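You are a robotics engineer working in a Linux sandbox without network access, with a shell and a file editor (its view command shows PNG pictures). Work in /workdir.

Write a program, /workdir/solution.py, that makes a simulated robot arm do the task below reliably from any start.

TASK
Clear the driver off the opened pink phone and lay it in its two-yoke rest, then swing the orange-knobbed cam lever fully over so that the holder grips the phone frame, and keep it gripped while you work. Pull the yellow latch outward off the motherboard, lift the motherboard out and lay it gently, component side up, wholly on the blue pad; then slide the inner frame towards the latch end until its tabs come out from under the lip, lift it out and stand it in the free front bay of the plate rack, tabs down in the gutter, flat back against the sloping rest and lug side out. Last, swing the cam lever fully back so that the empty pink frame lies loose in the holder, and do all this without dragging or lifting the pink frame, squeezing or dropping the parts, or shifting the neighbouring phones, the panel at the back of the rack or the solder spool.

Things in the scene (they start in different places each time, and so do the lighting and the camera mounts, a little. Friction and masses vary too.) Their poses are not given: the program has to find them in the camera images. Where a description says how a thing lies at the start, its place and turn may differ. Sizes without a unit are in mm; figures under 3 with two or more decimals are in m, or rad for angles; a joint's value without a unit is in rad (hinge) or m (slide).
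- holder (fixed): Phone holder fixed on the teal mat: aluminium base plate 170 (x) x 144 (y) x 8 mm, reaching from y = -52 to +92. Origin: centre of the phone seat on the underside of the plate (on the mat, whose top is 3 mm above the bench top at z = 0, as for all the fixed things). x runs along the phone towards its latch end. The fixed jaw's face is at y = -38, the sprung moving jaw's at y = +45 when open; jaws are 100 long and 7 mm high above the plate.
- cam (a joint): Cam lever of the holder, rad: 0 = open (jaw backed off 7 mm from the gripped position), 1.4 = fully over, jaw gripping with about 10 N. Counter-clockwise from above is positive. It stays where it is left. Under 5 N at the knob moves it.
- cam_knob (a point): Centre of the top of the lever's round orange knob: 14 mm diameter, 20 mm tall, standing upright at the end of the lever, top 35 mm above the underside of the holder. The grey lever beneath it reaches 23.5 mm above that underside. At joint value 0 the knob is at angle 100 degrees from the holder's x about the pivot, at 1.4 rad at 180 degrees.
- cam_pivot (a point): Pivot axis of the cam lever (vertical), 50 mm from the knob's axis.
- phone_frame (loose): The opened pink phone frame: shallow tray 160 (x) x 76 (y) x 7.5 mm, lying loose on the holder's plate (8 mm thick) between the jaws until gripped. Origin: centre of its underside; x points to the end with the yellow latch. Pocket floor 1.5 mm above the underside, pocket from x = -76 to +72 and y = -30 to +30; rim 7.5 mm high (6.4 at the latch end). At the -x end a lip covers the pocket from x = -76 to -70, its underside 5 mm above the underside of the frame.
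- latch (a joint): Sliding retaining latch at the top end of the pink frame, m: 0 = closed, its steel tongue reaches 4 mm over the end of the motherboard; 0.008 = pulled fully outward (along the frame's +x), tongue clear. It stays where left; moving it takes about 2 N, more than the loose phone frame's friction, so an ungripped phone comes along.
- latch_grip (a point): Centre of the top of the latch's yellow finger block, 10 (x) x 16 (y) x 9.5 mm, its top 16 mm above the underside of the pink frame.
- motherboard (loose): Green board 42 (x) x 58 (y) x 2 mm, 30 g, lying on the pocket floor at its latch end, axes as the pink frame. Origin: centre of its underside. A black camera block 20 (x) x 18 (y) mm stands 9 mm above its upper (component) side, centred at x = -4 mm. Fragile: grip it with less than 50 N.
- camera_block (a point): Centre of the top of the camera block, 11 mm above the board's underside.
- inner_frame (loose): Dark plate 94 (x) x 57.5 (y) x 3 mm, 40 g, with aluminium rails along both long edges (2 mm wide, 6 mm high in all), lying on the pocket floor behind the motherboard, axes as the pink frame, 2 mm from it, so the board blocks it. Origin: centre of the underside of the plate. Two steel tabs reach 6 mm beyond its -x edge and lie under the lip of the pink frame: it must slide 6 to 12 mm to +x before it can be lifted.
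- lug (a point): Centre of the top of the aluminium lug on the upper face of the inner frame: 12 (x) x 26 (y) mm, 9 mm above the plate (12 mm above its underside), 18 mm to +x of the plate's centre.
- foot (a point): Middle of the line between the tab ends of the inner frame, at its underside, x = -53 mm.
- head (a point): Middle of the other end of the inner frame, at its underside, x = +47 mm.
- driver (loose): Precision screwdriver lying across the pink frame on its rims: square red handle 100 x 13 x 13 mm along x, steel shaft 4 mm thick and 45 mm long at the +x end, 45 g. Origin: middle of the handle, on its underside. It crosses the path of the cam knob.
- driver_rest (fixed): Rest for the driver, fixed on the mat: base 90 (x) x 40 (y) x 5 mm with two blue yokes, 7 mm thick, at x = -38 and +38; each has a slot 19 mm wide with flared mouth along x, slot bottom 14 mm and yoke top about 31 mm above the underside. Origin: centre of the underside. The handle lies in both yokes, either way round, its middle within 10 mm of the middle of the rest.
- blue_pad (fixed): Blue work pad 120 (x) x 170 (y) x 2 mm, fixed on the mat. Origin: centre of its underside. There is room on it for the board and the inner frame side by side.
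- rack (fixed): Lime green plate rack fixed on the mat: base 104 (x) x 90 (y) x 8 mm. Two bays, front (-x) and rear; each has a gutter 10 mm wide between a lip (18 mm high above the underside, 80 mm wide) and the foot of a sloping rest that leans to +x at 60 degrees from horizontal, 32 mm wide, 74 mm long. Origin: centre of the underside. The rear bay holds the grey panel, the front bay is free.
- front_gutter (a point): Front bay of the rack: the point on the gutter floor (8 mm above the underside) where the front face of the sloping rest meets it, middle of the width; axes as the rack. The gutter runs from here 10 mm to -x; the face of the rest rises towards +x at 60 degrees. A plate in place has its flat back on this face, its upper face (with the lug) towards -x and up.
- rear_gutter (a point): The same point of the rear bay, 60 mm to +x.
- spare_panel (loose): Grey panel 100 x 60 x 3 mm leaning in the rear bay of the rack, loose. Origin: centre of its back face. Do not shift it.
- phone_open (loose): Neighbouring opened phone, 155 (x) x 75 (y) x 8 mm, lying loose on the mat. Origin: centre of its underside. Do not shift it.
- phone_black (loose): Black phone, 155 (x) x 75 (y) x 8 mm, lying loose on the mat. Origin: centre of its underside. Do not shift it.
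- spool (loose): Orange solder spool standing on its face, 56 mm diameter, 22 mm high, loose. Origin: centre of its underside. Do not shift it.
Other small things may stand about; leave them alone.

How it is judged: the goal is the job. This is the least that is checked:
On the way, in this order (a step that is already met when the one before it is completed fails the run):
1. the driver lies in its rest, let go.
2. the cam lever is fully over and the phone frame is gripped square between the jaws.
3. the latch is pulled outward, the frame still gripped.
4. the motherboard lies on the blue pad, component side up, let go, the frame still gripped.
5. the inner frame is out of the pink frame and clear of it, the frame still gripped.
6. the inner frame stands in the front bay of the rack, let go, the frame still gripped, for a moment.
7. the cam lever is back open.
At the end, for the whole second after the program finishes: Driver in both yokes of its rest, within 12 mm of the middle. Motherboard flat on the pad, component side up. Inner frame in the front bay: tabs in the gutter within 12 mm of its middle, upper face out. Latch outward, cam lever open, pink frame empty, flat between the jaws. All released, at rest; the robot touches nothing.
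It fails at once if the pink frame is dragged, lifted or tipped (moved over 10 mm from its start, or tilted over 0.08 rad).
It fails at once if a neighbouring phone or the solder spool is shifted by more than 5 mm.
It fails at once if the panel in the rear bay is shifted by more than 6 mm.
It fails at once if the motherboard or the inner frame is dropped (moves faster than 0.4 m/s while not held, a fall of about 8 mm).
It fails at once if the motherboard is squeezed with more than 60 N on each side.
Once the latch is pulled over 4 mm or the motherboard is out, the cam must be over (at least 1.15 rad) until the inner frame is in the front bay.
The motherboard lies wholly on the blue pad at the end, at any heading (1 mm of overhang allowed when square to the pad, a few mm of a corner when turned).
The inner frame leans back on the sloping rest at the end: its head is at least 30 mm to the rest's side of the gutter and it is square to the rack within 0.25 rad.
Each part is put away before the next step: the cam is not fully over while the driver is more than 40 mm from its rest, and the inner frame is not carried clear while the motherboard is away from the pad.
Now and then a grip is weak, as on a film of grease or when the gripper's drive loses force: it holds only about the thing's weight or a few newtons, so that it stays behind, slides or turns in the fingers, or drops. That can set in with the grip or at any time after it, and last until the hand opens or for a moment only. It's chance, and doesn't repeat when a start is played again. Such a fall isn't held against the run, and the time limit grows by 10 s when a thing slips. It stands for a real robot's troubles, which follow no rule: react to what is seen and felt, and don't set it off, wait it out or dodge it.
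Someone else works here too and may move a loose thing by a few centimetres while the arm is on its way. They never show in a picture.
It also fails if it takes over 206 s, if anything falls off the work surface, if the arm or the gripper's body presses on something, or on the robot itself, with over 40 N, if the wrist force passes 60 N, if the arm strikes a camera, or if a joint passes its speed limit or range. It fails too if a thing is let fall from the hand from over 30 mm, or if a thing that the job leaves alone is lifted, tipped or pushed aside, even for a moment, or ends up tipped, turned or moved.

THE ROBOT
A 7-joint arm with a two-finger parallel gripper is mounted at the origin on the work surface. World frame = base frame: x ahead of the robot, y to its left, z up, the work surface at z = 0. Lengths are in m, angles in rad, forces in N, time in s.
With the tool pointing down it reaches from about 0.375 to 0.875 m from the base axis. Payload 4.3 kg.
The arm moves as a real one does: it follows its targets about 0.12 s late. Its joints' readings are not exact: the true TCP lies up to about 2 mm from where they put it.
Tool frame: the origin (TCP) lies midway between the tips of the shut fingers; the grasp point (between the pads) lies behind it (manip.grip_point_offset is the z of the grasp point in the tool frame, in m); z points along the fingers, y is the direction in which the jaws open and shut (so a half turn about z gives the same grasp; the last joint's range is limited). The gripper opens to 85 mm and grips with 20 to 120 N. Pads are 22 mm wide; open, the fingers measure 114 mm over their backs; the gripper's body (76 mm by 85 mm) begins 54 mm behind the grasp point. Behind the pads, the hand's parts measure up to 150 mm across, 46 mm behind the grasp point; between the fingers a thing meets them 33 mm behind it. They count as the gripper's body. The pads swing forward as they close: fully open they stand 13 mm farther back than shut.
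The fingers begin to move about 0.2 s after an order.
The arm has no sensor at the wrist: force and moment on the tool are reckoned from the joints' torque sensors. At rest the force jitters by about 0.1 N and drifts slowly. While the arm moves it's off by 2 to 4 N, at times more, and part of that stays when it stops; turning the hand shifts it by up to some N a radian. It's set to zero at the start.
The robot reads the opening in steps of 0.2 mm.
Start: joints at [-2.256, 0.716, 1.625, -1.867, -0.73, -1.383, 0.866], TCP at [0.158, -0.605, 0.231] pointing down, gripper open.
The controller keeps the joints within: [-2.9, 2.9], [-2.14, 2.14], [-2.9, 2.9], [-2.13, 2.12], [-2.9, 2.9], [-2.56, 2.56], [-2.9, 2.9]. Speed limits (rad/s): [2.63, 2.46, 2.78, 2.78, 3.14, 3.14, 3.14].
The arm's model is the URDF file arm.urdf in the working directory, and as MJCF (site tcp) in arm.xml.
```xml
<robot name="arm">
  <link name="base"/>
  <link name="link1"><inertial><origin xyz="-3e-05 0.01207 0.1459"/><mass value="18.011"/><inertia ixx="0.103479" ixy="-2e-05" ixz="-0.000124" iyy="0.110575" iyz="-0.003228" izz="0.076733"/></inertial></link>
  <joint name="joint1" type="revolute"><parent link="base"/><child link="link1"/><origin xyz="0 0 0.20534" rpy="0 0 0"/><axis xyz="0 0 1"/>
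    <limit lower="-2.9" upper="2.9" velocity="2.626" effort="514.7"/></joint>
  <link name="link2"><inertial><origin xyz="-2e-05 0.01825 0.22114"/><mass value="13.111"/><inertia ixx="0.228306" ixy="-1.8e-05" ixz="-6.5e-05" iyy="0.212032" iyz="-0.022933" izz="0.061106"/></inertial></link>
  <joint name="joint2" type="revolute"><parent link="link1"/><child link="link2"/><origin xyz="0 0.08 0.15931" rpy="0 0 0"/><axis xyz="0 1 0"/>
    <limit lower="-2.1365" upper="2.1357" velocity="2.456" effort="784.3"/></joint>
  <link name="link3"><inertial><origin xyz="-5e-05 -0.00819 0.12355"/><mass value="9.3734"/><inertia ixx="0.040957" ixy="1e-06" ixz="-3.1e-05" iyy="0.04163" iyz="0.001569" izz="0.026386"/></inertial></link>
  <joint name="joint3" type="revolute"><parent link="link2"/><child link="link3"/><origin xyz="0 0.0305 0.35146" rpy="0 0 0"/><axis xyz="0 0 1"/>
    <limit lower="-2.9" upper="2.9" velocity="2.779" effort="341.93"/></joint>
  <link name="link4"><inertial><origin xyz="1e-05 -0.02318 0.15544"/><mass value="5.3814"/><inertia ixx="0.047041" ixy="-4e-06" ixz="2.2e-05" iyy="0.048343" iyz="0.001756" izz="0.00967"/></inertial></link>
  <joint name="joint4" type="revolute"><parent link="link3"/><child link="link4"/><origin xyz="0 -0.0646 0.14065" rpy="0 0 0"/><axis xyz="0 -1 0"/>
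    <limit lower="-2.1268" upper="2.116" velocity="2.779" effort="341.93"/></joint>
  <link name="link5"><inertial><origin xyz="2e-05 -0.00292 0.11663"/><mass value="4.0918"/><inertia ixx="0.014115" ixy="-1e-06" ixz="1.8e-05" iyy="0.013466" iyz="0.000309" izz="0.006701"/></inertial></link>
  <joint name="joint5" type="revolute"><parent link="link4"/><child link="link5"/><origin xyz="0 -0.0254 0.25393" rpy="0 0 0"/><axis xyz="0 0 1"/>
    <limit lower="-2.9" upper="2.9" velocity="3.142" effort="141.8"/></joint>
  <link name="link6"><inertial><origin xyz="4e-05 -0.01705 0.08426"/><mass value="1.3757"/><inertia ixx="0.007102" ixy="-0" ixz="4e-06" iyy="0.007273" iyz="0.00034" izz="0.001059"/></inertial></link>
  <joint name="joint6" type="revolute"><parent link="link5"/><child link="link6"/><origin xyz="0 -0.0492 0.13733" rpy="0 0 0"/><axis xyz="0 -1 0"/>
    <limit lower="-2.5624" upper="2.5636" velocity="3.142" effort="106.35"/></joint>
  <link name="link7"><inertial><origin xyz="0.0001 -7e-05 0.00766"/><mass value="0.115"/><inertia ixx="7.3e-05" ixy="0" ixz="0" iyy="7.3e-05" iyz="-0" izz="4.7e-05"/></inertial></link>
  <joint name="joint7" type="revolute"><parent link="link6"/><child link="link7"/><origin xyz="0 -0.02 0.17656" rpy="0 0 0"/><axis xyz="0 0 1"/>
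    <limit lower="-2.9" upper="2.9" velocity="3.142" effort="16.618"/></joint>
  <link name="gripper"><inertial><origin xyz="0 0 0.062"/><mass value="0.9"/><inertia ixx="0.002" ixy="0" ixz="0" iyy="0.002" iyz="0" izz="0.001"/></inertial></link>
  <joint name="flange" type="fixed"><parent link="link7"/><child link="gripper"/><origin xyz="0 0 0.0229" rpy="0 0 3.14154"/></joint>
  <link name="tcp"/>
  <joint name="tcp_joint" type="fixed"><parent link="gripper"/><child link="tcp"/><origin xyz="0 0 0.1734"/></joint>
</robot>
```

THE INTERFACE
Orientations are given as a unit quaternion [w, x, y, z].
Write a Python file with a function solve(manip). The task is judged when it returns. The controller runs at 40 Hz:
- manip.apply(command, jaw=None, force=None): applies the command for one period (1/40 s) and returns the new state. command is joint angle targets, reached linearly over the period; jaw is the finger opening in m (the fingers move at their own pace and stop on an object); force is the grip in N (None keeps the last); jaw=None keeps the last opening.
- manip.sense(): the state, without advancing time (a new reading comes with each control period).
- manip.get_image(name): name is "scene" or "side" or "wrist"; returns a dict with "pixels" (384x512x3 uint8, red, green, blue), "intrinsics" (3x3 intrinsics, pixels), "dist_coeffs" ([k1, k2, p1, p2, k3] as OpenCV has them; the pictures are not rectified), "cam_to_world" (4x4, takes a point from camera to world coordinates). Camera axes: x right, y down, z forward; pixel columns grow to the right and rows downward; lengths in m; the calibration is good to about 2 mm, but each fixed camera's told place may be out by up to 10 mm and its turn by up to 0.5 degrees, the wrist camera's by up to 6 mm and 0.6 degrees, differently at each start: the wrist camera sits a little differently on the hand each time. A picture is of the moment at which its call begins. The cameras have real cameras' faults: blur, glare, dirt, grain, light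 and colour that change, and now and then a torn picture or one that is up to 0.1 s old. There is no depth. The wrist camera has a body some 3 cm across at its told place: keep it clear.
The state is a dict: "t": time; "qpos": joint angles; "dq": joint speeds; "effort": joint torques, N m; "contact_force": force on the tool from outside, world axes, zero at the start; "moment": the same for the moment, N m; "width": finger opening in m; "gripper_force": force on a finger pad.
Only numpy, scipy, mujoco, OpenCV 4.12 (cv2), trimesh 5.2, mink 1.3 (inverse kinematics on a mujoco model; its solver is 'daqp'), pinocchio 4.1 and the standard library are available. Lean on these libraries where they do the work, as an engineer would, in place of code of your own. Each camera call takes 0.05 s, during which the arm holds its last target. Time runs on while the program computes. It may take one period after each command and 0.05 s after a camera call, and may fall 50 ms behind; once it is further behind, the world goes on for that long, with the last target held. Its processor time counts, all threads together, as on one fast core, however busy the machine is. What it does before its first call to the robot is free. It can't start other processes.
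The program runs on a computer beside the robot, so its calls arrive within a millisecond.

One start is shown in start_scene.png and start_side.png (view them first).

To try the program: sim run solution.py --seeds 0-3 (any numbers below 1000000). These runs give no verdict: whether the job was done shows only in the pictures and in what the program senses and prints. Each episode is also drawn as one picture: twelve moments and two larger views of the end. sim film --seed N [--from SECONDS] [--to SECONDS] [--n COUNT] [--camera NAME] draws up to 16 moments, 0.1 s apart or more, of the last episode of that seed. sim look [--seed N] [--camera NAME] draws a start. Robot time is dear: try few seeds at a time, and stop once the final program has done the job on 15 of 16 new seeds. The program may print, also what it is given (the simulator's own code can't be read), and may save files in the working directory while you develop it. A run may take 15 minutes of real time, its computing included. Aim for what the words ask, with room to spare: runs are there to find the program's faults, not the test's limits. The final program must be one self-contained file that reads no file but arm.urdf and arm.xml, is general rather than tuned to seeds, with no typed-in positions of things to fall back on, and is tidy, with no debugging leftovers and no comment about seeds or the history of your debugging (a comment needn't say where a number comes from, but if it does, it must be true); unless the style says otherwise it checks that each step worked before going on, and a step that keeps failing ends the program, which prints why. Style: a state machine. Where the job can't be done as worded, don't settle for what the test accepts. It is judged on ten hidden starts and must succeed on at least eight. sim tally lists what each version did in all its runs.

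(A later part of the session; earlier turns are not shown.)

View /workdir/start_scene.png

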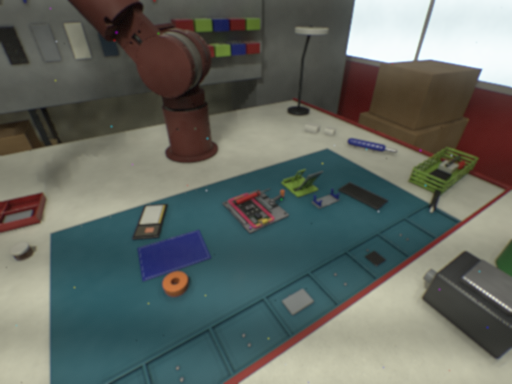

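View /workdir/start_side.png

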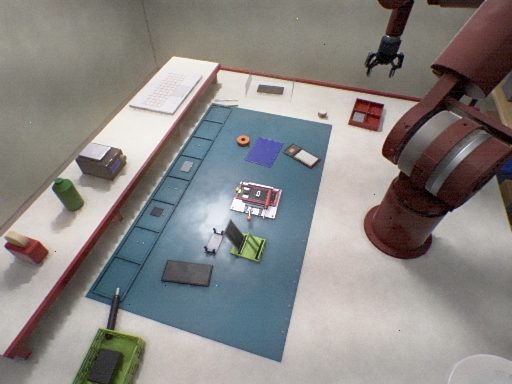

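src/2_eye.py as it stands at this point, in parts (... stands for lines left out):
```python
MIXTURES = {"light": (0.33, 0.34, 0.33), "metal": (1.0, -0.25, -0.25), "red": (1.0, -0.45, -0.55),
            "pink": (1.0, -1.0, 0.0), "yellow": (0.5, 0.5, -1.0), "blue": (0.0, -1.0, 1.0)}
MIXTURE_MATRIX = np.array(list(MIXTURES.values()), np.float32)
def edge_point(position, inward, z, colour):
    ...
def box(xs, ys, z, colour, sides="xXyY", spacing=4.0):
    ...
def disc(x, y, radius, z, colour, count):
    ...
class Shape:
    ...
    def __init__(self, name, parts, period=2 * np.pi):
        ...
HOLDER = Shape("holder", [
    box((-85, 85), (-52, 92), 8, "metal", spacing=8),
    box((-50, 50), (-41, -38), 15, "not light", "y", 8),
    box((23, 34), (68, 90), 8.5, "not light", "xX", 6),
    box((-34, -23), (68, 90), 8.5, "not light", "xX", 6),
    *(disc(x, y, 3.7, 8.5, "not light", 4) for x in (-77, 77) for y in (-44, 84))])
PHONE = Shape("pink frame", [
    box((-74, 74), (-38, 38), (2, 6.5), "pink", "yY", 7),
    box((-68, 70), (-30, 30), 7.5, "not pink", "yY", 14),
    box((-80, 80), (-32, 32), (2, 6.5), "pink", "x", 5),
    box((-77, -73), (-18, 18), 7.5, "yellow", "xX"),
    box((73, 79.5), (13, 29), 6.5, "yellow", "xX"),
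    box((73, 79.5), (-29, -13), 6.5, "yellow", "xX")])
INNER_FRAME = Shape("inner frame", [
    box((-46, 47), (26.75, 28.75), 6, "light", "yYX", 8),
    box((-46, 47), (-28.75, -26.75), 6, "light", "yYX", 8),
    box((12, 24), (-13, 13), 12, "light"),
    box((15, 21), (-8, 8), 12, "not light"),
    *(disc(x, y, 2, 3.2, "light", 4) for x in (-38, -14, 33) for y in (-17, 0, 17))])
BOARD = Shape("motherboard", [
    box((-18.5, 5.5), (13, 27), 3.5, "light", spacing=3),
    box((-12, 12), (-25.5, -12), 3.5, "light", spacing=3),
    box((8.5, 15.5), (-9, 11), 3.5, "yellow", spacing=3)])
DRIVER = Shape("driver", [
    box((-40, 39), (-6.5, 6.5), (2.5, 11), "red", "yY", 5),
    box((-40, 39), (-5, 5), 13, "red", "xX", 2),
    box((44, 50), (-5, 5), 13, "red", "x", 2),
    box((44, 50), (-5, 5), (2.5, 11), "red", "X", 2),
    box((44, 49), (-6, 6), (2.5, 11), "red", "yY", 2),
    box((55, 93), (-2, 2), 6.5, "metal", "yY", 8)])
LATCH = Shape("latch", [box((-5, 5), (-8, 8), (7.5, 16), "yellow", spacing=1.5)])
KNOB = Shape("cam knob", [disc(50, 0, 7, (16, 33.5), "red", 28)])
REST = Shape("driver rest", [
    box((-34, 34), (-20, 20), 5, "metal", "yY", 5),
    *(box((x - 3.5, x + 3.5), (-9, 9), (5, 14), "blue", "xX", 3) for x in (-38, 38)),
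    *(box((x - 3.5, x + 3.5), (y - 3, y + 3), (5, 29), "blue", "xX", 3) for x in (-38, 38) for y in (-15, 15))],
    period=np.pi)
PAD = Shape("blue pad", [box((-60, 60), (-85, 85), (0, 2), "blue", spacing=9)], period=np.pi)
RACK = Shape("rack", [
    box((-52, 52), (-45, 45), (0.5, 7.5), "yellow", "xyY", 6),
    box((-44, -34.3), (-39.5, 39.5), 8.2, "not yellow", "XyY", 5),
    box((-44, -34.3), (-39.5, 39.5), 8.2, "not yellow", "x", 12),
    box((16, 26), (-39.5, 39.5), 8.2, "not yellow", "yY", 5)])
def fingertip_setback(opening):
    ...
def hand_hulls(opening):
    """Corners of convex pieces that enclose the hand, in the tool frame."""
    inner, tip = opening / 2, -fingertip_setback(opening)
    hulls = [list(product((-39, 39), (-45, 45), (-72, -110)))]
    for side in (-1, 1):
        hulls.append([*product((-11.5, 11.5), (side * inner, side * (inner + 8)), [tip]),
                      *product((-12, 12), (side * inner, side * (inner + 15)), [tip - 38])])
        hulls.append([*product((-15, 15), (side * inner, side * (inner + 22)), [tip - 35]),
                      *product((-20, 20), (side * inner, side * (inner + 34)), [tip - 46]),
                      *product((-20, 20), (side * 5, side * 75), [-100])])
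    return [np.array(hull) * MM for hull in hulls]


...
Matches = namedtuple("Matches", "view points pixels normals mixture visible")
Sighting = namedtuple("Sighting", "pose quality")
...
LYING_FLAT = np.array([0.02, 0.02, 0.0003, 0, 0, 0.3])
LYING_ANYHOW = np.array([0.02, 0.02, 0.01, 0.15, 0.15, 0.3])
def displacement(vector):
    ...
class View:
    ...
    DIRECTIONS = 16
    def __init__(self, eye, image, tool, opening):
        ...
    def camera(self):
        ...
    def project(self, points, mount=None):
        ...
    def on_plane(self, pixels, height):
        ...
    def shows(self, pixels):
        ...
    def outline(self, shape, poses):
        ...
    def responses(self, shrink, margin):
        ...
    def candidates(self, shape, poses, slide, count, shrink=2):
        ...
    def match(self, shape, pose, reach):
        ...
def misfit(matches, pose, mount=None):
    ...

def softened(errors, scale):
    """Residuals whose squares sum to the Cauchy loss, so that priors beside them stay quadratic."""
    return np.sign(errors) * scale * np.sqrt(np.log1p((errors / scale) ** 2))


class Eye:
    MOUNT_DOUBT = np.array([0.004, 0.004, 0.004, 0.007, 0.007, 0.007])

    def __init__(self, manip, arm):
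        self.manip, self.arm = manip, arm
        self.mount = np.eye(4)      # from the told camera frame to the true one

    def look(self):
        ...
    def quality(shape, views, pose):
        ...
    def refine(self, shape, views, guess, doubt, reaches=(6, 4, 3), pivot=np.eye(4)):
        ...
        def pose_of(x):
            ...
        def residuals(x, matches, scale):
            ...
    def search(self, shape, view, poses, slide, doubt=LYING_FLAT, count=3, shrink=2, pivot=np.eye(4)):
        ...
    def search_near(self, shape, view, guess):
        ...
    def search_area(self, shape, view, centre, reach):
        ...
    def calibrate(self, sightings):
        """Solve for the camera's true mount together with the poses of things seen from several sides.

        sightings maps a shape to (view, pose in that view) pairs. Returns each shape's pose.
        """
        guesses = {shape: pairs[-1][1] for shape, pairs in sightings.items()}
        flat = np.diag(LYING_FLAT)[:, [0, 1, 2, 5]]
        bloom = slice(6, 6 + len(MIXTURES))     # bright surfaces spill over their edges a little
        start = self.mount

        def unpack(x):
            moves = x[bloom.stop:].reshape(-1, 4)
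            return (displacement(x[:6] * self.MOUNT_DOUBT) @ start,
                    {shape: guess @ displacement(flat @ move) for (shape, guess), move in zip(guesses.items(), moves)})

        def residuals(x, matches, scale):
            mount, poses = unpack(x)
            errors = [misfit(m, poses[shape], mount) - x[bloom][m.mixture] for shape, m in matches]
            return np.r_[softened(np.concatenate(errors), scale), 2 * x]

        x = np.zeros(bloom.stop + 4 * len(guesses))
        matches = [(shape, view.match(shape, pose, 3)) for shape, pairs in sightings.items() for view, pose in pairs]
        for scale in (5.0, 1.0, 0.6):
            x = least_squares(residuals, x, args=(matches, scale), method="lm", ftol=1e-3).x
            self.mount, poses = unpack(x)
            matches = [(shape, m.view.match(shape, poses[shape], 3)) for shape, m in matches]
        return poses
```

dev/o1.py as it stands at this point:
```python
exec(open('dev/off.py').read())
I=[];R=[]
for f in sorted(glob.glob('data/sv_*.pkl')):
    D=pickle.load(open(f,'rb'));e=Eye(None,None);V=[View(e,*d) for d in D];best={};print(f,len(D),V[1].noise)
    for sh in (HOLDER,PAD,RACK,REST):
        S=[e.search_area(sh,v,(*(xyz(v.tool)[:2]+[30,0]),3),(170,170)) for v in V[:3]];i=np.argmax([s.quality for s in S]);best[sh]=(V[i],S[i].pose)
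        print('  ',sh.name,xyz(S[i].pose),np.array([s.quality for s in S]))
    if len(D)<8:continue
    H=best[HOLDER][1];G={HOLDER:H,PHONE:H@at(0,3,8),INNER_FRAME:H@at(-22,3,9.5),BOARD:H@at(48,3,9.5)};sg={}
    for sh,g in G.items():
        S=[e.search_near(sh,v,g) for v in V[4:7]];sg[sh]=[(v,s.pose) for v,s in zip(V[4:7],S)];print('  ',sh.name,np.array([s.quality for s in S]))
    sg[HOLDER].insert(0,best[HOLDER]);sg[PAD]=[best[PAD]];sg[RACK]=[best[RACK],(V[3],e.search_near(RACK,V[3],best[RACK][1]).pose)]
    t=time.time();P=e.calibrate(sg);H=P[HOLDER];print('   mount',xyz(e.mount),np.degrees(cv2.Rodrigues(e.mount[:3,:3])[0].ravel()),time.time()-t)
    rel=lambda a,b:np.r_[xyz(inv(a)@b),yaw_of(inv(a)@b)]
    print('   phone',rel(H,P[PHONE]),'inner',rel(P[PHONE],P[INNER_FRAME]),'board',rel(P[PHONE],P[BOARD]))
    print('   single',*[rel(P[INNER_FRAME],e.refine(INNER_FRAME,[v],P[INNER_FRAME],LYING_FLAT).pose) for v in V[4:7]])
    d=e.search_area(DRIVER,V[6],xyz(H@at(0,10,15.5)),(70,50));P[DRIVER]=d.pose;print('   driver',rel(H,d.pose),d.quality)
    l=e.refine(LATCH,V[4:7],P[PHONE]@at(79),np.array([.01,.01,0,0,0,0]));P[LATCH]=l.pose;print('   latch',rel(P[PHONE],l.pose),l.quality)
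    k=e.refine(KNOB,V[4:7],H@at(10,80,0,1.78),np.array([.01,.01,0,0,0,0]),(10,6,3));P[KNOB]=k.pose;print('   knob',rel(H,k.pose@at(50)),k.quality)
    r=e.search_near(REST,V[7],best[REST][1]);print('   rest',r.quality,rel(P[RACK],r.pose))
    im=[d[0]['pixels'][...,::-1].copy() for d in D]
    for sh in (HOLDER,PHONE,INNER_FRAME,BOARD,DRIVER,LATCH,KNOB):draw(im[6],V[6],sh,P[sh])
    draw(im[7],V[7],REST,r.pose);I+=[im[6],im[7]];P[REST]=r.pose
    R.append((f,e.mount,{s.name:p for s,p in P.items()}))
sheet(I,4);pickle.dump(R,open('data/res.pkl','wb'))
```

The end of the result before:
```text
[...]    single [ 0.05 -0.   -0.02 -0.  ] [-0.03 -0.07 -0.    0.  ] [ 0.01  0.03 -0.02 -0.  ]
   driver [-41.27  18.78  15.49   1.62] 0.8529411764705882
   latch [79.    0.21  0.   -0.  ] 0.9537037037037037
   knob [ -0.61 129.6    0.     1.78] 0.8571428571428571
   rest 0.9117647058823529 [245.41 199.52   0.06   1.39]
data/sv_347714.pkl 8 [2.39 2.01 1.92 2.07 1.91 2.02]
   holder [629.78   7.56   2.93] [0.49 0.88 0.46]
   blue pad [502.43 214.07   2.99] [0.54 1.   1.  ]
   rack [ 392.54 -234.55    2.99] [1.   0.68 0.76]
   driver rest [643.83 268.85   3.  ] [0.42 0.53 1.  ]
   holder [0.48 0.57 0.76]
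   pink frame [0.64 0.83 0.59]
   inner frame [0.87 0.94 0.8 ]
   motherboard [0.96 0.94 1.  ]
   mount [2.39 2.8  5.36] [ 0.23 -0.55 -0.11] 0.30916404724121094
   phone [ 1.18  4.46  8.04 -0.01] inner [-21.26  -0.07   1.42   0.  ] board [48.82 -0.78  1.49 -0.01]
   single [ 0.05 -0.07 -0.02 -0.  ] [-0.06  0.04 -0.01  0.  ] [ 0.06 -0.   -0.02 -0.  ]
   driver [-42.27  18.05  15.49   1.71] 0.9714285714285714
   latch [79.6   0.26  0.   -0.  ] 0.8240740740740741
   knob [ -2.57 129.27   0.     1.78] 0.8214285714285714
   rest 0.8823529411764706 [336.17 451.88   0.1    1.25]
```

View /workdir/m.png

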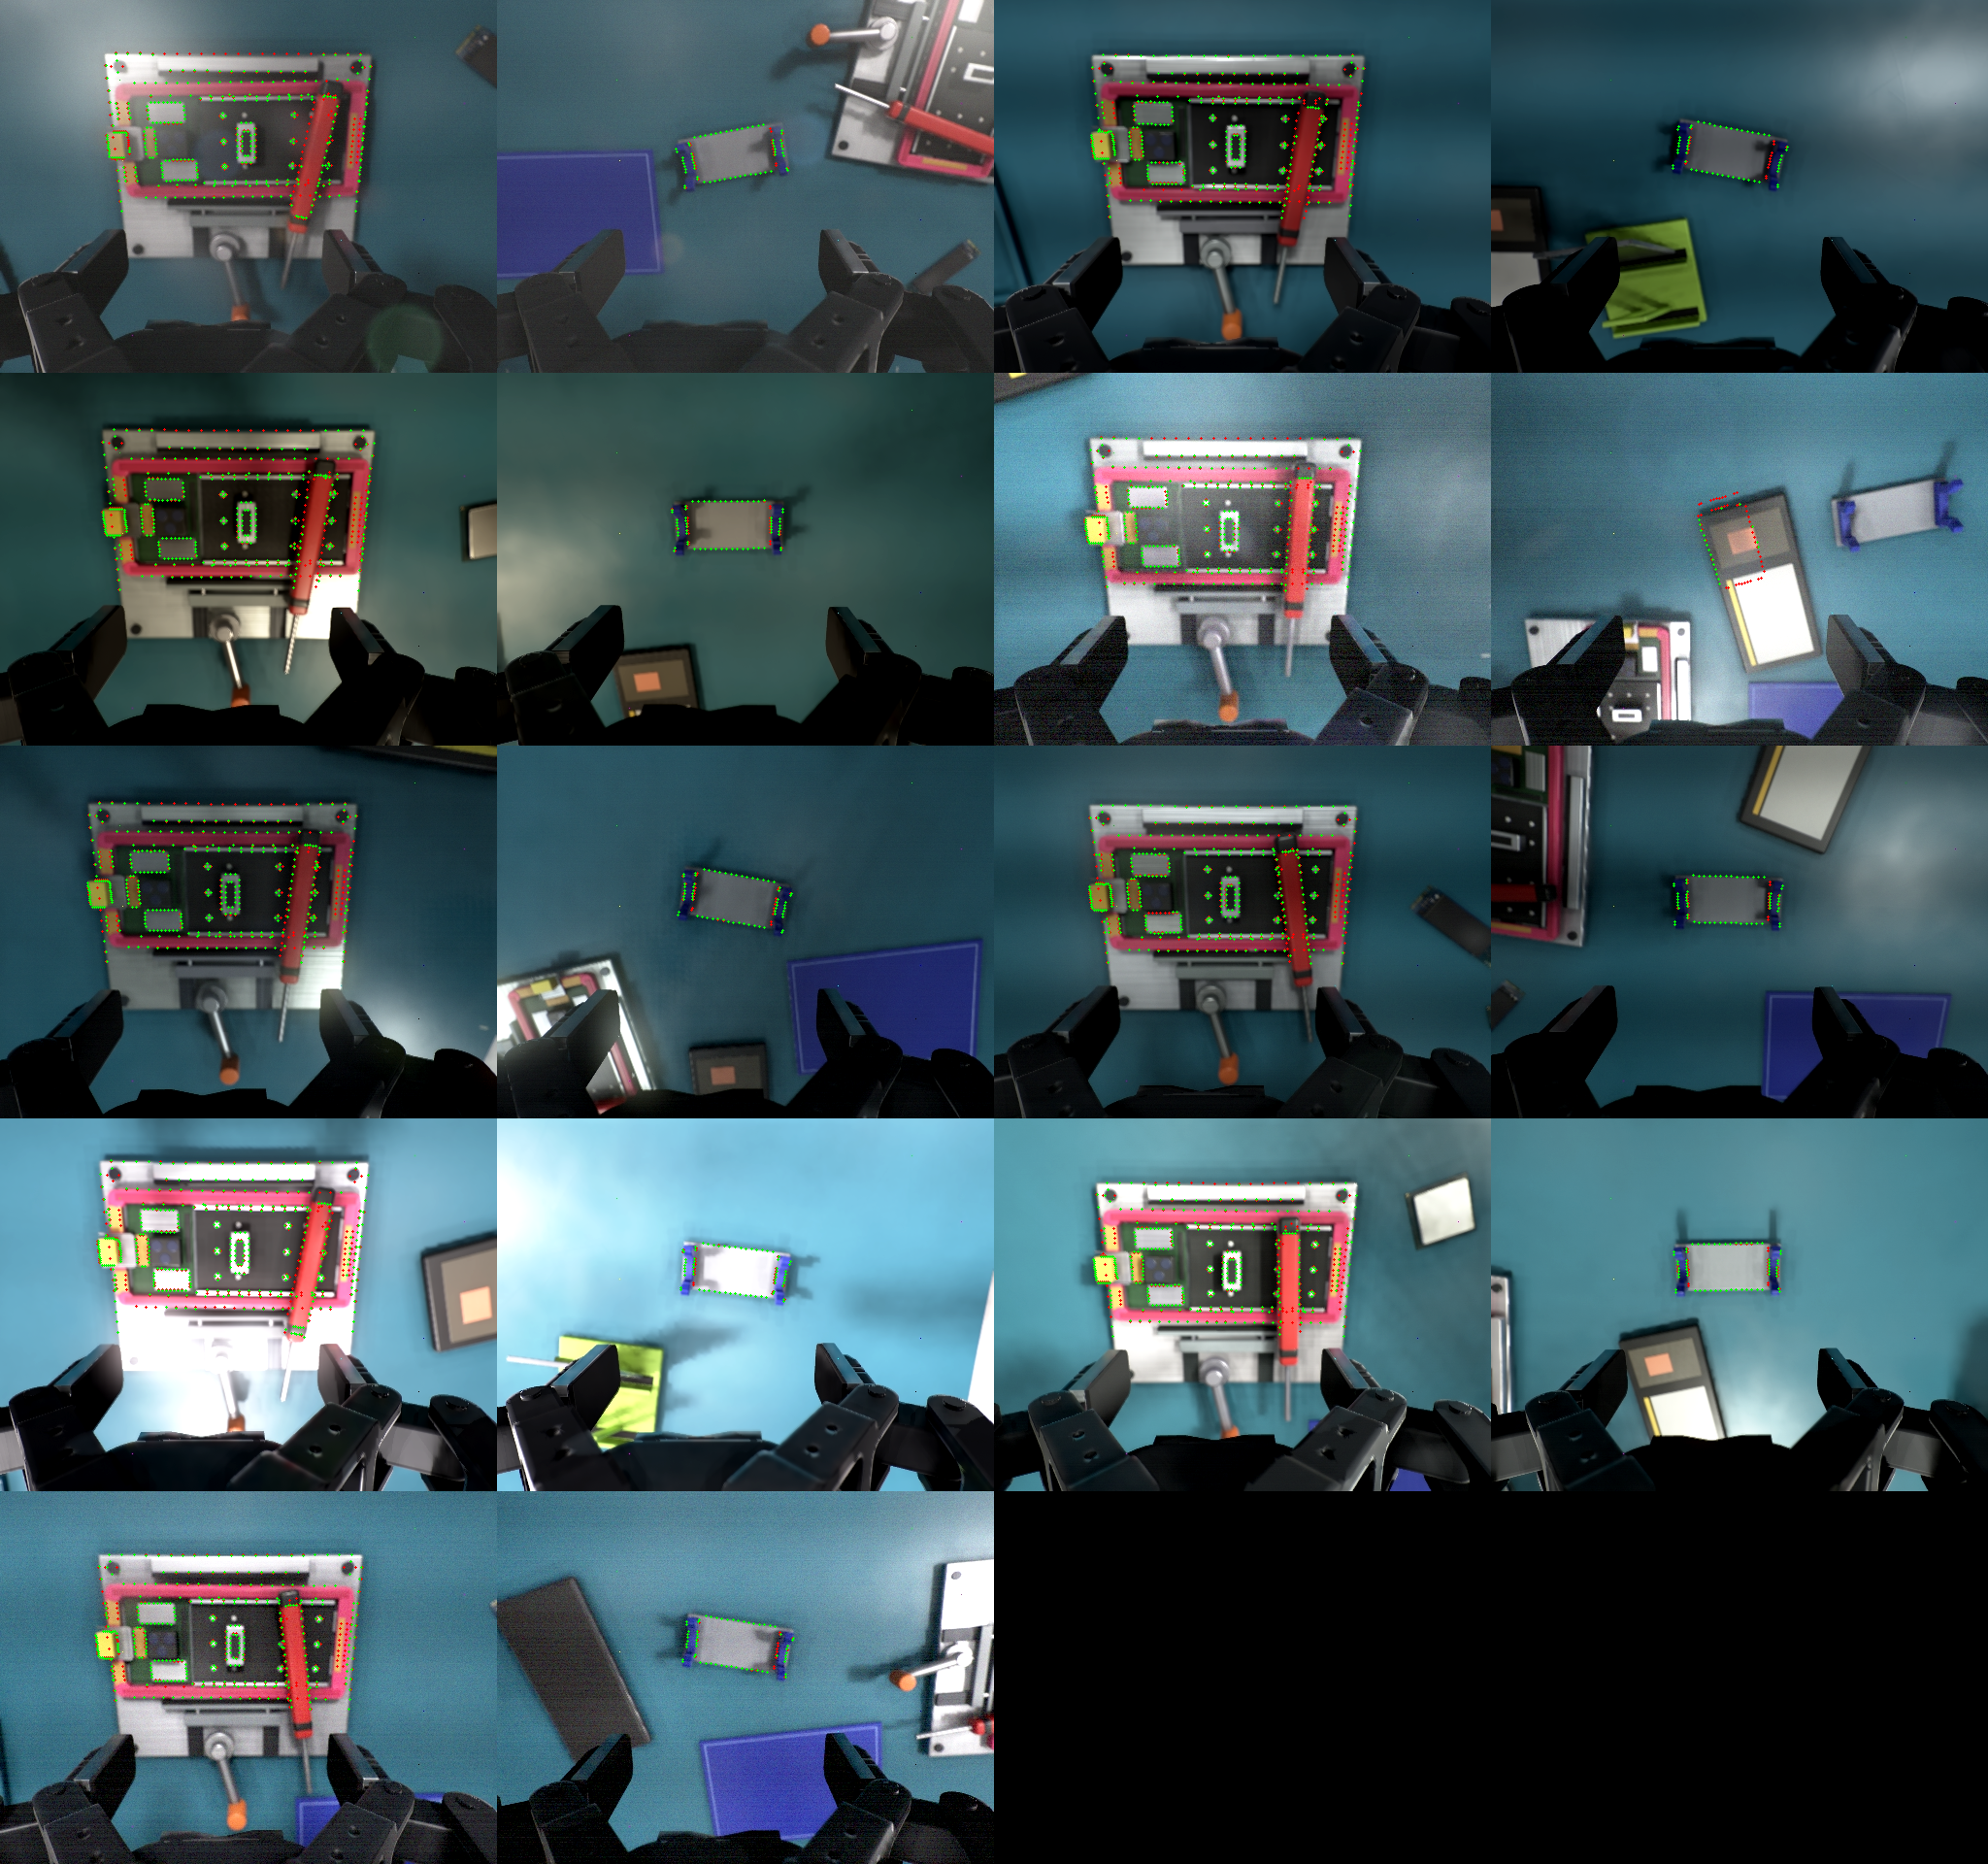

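```bash
cd /workdir; python - <<'E'
s=open('src/2_eye.py').read()
s=s.replace("[list(product((-39, 39), (-45, 45), (-72, -110)))]","[list(product((-39, 39), (-45, 45), (-104, -110)))]").replace("(side * 5, side * 75), [-100]","(side * 22, side * 75), [-100]")
s=s.replace("MOUNT_DOUBT = np.array([0.004, 0.004, 0.004, 0.007, 0.007, 0.007])","MOUNT_DOUBT = np.array([0.004, 0.004, 0.004, 0.007, 0.007, 0.007])\n    FOCAL_DOUBT = 0.003")
s=s.replace("slice(6, 6 + len","slice(7, 7 + len").replace("            return (displacement(x[:6] * self.MOUNT_DOUBT) @ start,","            zoom = 1 + x[6] * self.FOCAL_DOUBT\n            return (np.diag([zoom, zoom, 1, 1]) @ displacement(x[:6] * self.MOUNT_DOUBT) @ start,")
open('src/2_eye.py','w').write(s)
s=open('dev/o1.py').read().replace("time.time()-t)","norm(e.mount[0,:3]))");open('dev/o1.py','w').write(s)
E
python dev/o1.py | grep -E "mount|driver \[|phone"; cat > dev/o2.py <<'E'
exec(open('dev/off.py').read())
R=pickle.load(open('data/res.pkl','rb'));O=[];A={}
for sh in (HOLDER,PHONE,INNER_FRAME,BOARD,DRIVER,LATCH,REST,RACK):
    rows={}
    for f,M,P in R:
        D=pickle.load(open(f,'rb'));e=Eye(None,None);e.mount=M;pose=P[sh.name];x0=xyz(inv(P['pink frame'])@P['inner frame'])[0]
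        if sh is BOARD:pose=P['pink frame']@at(x0+70,0,1.5)
        if sh is PHONE:pose=pose@at(x0+21.5)
        for i in {REST:[7],RACK:[3]}.get(sh,[4,5,6]):
            v=View(e,*D[i]);m=v.match(sh,pose,4);r=misfit(m,pose);idx=cdist(m.points[:,:2],sh.points[:,:2]).argmin(1)
            a=misfit(m._replace(points=m.points+MM*abs(sh.inward[idx])),pose)-r;b=misfit(m._replace(points=m.points+[0,0,MM]),pose)-r
            for j,k in enumerate(idx):
                ax=abs(sh.inward[k]).argmax();rows.setdefault(('xy'[ax],float(round(sh.points[k,ax]/MM,1)),int(sh.mixture[k])),[]).append((a[j],b[j],-r[j]))
            for key,z,xr,yr in [(BOARD,11,25,32),(BOARD,2,25,32),(HOLDER,25,25,32),(INNER_FRAME,3,55,32),(DRIVER,13,55,32)]:
              if sh is key:
                X,Y=np.meshgrid(np.arange(-xr,xr,1/8),np.arange(yr,-yr,-1/8));pp=pose@at(10,80) if sh is HOLDER else pose
                A.setdefault((sh.name,z,xr),[]).append(cv2.remap(D[i][0]['pixels'][...,::-1],v.project(transform(pp,np.stack([X,Y,X*0+z],-1)*MM)).astype('f4'),None,cv2.INTER_CUBIC))
    print(sh.name)
    for k,v in rows.items():
        v=np.array(v);x=least_squares(lambda x:np.r_[v[:,:2]@x-v[:,2],x[1]*.5],[0,0],loss='soft_l1',f_scale=.5).x;print('  ',k,len(v),'med',round(np.median(v[:,2]/v[:,0]),2),'d,dz',x)
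for k,v in A.items():
    im=np.mean(v,0);im=(255*(im/im.max())**.7).astype('u1')
    for x in range(-50,51,10):
        for y in range(-30,31,10):cv2.drawMarker(im,((x+k[2])*8,(32-y)*8),(0,255,0),0,7)
    O.append(im)
top=np.hstack(O);D=pickle.load(open('data/sv_328063.pkl','rb'));b=np.hstack([(d[0]['pixels'][...,::-1]*(.5+.5*View(e,*d).clear[...,None])).astype('u1') for d in D[:3]])
cv2.imwrite('m.png',np.vstack([top,cv2.copyMakeBorder(b,0,0,0,top.shape[1]-b.shape[1],0)]))
E
python dev/o2.py
```

View /workdir/m.png

```text
   mount [-1.52 -2.33  3.48] [ 0.41 -0.03 -0.03] 1.0002021025851808
   phone [-2.37  2.98  8.03  0.01] inner [-20.77  -0.18   1.39  -0.  ] board [49.4  -0.79  1.43 -0.01]
   driver [-48.45  12.97  15.47   1.4 ] 0.7727272727272727
   mount [ 1.66 -1.67 -1.39] [-0.21 -0.45 -0.07] 1.0010118427359325
   phone [-0.73  2.78  8.09 -0.01] inner [-21.55  -0.07   1.37  -0.  ] board [49.22 -0.74  1.43 -0.01]
   driver [-45.07  18.13  15.47   1.44] 0.7424242424242424
   mount [ 0.23 -3.21 -1.66] [-0.17 -0.01  0.2 ] 0.999964791798799
   phone [-0.89  3.18  7.93  0.  ] inner [-22.22   0.6    1.52  -0.  ] board [48.62 -0.86  1.55 -0.01]
   driver [-45.82  14.47  15.48   1.46] 0.696969696969697
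   mount [ 3.25 -0.04 -1.28] [-0.4  -0.26 -0.28] 0.9999590402718623
   phone [ 2.6   3.86  7.84 -0.  ] inner [-22.53   0.52   1.47   0.  ] board [48.31 -0.87  1.47 -0.01]
   driver [-46.02  11.42  15.48   1.54] 0.7878787878787878
   mount [-3.02  1.13  2.14] [-0.41 -0.15 -0.24] 0.9994732447280933
   phone [-0.96  3.32  8.23 -0.  ] inner [-21.65   0.35   1.46  -0.  ] board [48.86 -0.87  1.53 -0.01]
   driver [-48.28  12.82  15.48   1.48] 0.7272727272727273
   mount [-1.86  1.39  2.65] [ 0.15 -0.1   0.05] 1.0000659085646915
   phone [-1.25  4.06  8.01  0.  ] inner [-20.96   0.09   1.5    0.  ] board [49.35 -0.89  1.62 -0.01]
   driver [-45.71  13.96  15.46   1.74] 0.9090909090909091
   mount [-2.53 -5.08  3.18] [ 0.06 -0.45 -0.19] 0.9995582944324815
   phone [ 0.73  3.63  8.04 -0.01] inner [-21.81  -0.5    1.49  -0.  ] board [48.51 -0.8   1.49 -0.01]
   driver [-47.63  12.54  15.46   1.43] 0.696969696969697
   mount [ 1.07 -3.49  6.8 ] [-0.34 -0.16 -0.26] 0.9998185473048433
   phone [ 1.36  3.11  7.8  -0.01] inner [-22.53   0.33   1.54   0.  ] board [48.08 -0.78  1.59 -0.  ]
   driver [-40.89  18.36  15.46   1.6 ] 0.7878787878787878
   mount [2.36 2.63 5.57] [ 0.19 -0.54 -0.14] 1.0003284905593106
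   phone [ 1.12  4.41  8.14 -0.01] inner [-21.32  -0.07   1.39   0.  ] board [48.76 -0.75  1.48 -0.01]
   driver [-42.5   17.9   15.48   1.71] 0.9545454545454546
holder
   ('x', -85.0, 1) 403 med 0.32 d,dz [0.65 0.79]
   ('x', 85.0, 1) 400 med -0.3 d,dz [ 0.13 -1.45]
   ('y', -52.0, 1) 490 med 0.15 d,dz [1.15 4.81]
   ('y', 92.0, 1) 491 med 0.0 d,dz [ 0.11 -0.58]
   ('y', -41.0, 0) 322 med -0.19 d,dz [-0.42 -0.96]
   ('x', 23.0, 0) 96 med -0.63 d,dz [-0.68  0.23]
   ('x', 34.0, 0) 102 med 0.17 d,dz [0.11 0.9 ]
   ('x', -34.0, 0) 107 med -0.54 d,dz [-0.21  1.32]
   ('x', -23.0, 0) 108 med 0.79 d,dz [0.82 0.04]
   ('x', -73.3, 0) 43 med 1.7 d,dz [1.73 0.13]
   ('y', -40.3, 0) 50 med -0.39 d,dz [-0.34  0.52]
   ('x', -80.7, 0) 41 med 1.08 d,dz [ 0.95 -0.33]
   ('y', -47.7, 0) 41 med -0.15 d,dz [-0.14  0.15]
   ('y', 87.7, 0) 35 med 0.72 d,dz [0.68 0.41]
   ('y', 80.3, 0) 38 med 0.81 d,dz [0.64 0.59]
   ('x', 80.7, 0) 40 med -1.21 d,dz [-1.54  1.3 ]
   ('x', 73.3, 0) 42 med -1.52 d,dz [-1.34 -0.7 ]
pink frame
   ('y', -38.0, 3) 533 med -0.17 d,dz [-0.1   0.72]
   ('y', 38.0, 3) 531 med 0.16 d,dz [-0.1   1.51]
   ('y', -30.0, 3) 243 med 0.15 d,dz [ 0.   -0.99]
   ('y', 30.0, 3) 249 med 0.0 d,dz [ 0.07 -1.04]
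   ('x', -80.0, 3) 315 med -0.59 d,dz [-0.03  1.12]
   ('x', -77.0, 4) 227 med 1.39 d,dz [1.56 0.34]
   ('x', -73.0, 4) 240 med 2.22 d,dz [ 1.83 -1.03]
   ('x', 73.0, 4) 216 med -1.14 d,dz [-1.05 -0.45]
   ('x', 79.5, 4) 216 med 0.47 d,dz [0.31 0.5 ]
inner frame
   ('y', 26.8, 0) 280 med -0.32 d,dz [-0.29  0.09]
   ('y', 28.8, 0) 278 med 0.32 d,dz [0.3  0.15]
   ('x', 47.0, 0) 54 med 0.15 d,dz [ 0.09 -0.28]
   ('y', -28.8, 0) 296 med -0.35 d,dz [-0.28  0.44]
   ('y', -26.8, 0) 284 med 0.31 d,dz [ 0.15 -0.73]
   ('x', 12.0, 0) 162 med 0.0 d,dz [0.1  0.37]
   ('x', 24.0, 0) 162 med -0.32 d,dz [-0.36 -0.79]
   ('y', -13.0, 0) 81 med 0.0 d,dz [ 0.06 -0.19]
   ('y', 13.0, 0) 81 med -0.16 d,dz [-0.11 -0.32]
   ('x', 15.0, 0) 108 med 0.0 d,dz [0.09 0.22]
   ('x', 21.0, 0) 108 med -0.32 d,dz [-0.28  1.  ]
   ('y', -8.0, 0) 54 med 0.24 d,dz [0.28 0.43]
   ('y', 8.0, 0) 54 med -0.16 d,dz [-0.14  0.96]
   ('x', -40.0, 0) 80 med 0.67 d,dz [1.02 0.94]
   ('x', -36.0, 0) 61 med 0.0 d,dz [-0.23 -0.55]
   ('y', 19.0, 0) 81 med -0.16 d,dz [-0.15  0.36]
   ('y', 15.0, 0) 79 med 0.34 d,dz [0.31 0.65]
   ('x', -12.0, 0) 81 med 0.34 d,dz [ 0.26 -0.39]
   ('y', -15.0, 0) 73 med -0.36 d,dz [-0.36  0.03]
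   ('x', -16.0, 0) 77 med 1.09 d,dz [1.31 0.86]
   ('y', -19.0, 0) 67 med 0.18 d,dz [0.29 0.62]
   ('y', 2.0, 0) 76 med -0.33 d,dz [-0.28  0.09]
   ('y', -2.0, 0) 75 med 0.33 d,dz [0.33 0.65]
   ('x', 35.0, 0) 81 med -0.33 d,dz [-0.35 -0.23]
   ('x', 31.0, 0) 81 med 0.17 d,dz [0.23 0.51]
motherboard
   ('x', -18.5, 0) 135 med 0.45 d,dz [ 0.46 -0.04]
   ('x', 5.5, 0) 135 med 0.81 d,dz [ 0.81 -0.27]
   ('y', 13.0, 0) 216 med -0.97 d,dz [-0.96  0.44]
   ('y', 27.0, 0) 216 med -0.64 d,dz [-0.65  0.04]
   ('x', -12.0, 0) 108 med 0.0 d,dz [ 0.11 -0.35]
   ('x', 12.0, 0) 108 med 0.16 d,dz [ 0.31 -0.45]
   ('y', -25.5, 0) 216 med -0.73 d,dz [-0.69  0.12]
   ('y', -12.0, 0) 216 med -0.9 d,dz [-0.92 -0.02]
   ('x', 8.5, 4) 189 med 0.43 d,dz [ 0.64 -1.16]
   ('x', 15.5, 4) 189 med 0.83 d,dz [ 0.85 -0.21]
   ('y', -9.0, 4) 54 med -1.22 d,dz [-1.24 -0.51]
   ('y', 11.0, 4) 54 med -0.61 d,dz [-0.6  -0.64]
driver
   ('y', -6.5, 2) 400 med 1.08 d,dz [ 1.67 -2.39]
   ('y', 6.5, 2) 432 med -0.18 d,dz [-0.37  0.48]
   ('x', -40.0, 2) 135 med 0.14 d,dz [0.25 0.8 ]
   ('x', 39.0, 2) 135 med -0.81 d,dz [-0.93  0.74]
   ('x', 44.0, 2) 135 med -0.31 d,dz [-0.39  0.46]
   ('x', 50.0, 2) 135 med 0.31 d,dz [0.18 0.4 ]
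   ('y', -6.0, 2) 51 med 0.18 d,dz [0.24 0.42]
   ('y', 6.0, 2) 52 med -0.16 d,dz [-0.   -0.42]
   ('y', -2.0, 1) 117 med 1.03 d,dz [0.79 0.94]
   ('y', 2.0, 1) 85 med -0.17 d,dz [-0.46  0.95]
latch
   ('x', -5.0, 4) 285 med 0.41 d,dz [ 0.97 -2.19]
   ('x', 5.0, 4) 297 med -0.13 d,dz [ 0.13 -0.81]
   ('y', -8.0, 4) 189 med 0.0 d,dz [0.13 1.19]
   ('y', 8.0, 4) 189 med 0.0 d,dz [-0.3   2.72]
driver rest
   ('y', -20.0, 1) 117 med 0.0 d,dz [-0.52  5.46]
   ('y', 20.0, 1) 126 med 0.0 d,dz [ 0.26 -1.01]
   ('x', -41.5, 5) 80 med 0.0 d,dz [0.12 0.48]
   ('x', -34.5, 5) 79 med -1.24 d,dz [-1.2   0.63]
   ('x', 34.5, 5) 85 med 0.82 d,dz [0.6  1.85]
   ('x', 41.5, 5) 80 med -0.18 d,dz [-0.06 -0.22]
rack
   ('x', -52.0, 4) 135 med 0.22 d,dz [0.33 0.41]
   ('y', -45.0, 4) 153 med -0.19 d,dz [-0.    0.85]
   ('y', 45.0, 4) 153 med 0.0 d,dz [ 0.38 -1.53]
   ('x', -34.3, 4) 144 med -0.22 d,dz [-0.16  0.3 ]
   ('y', -39.5, 4) 36 med -0.21 d,dz [-0.26  0.07]
   ('y', 39.5, 4) 36 med 0.31 d,dz [0.24 0.36]
   ('x', -44.0, 4) 63 med 0.0 d,dz [-0.05 -0.09]
```

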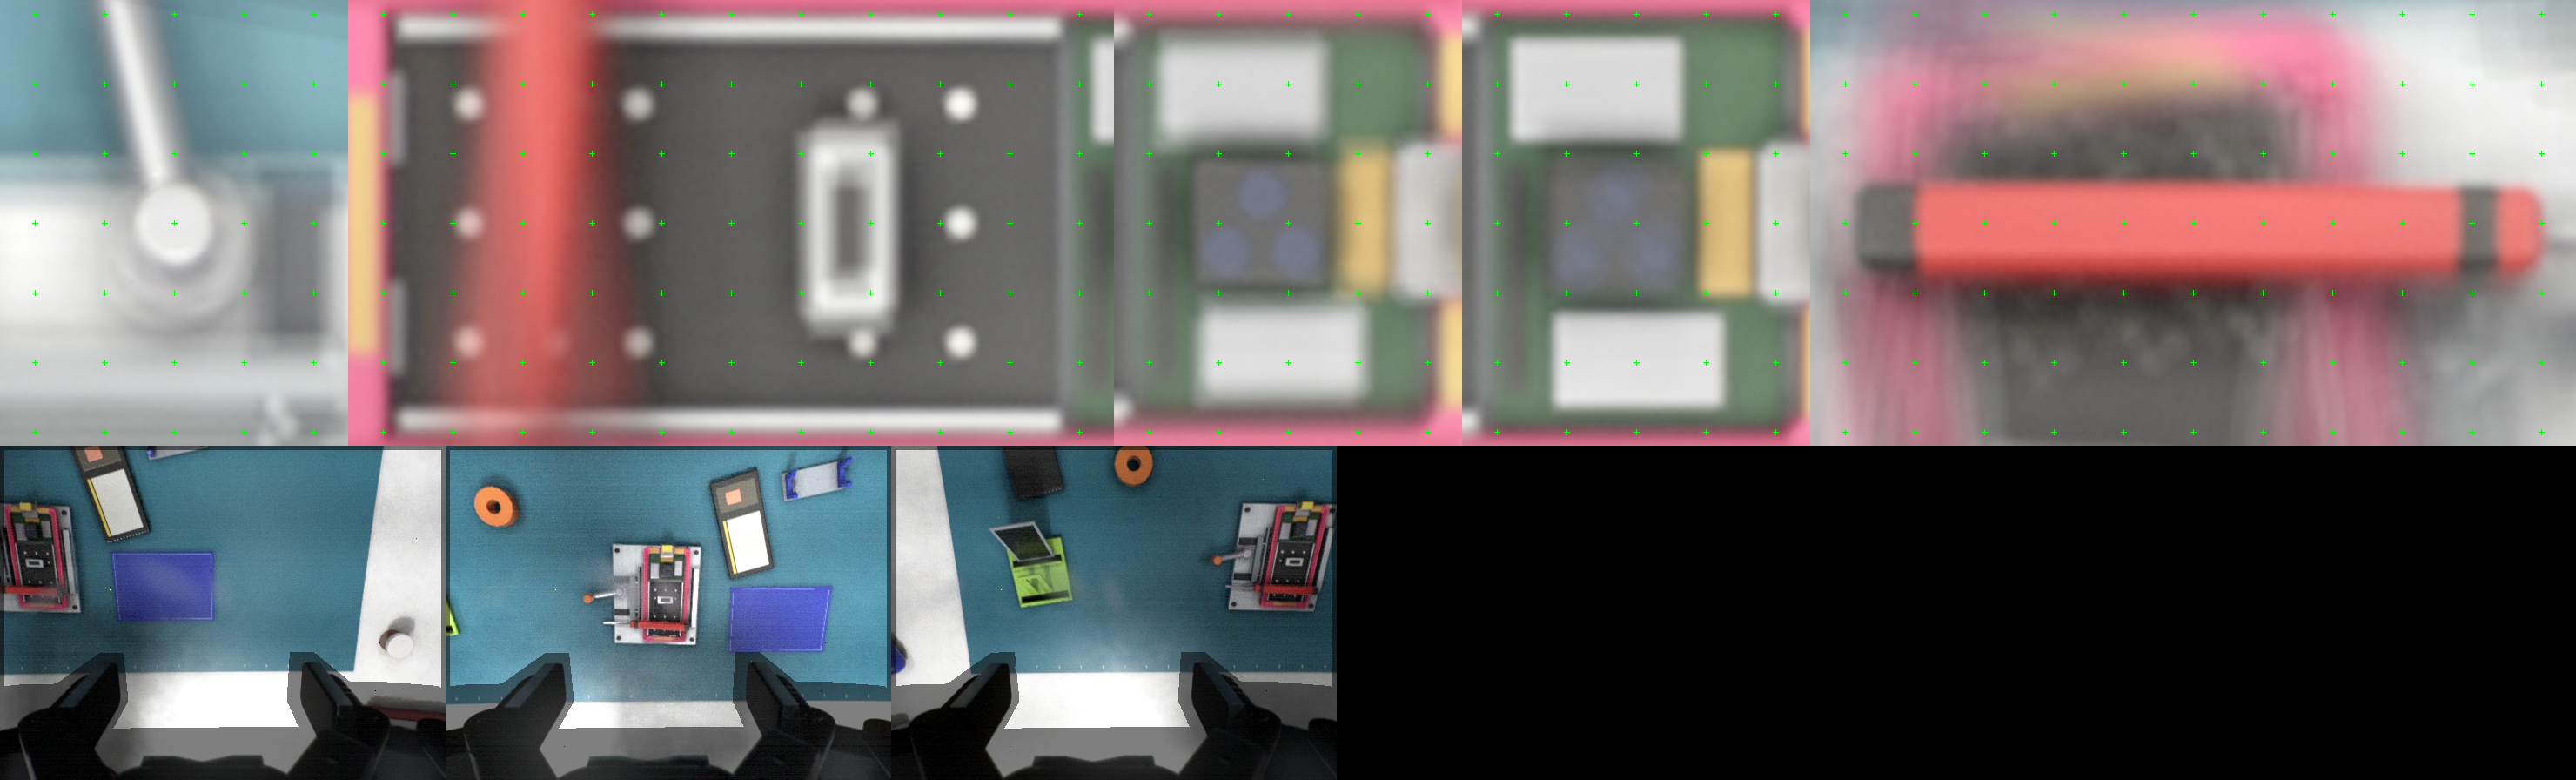

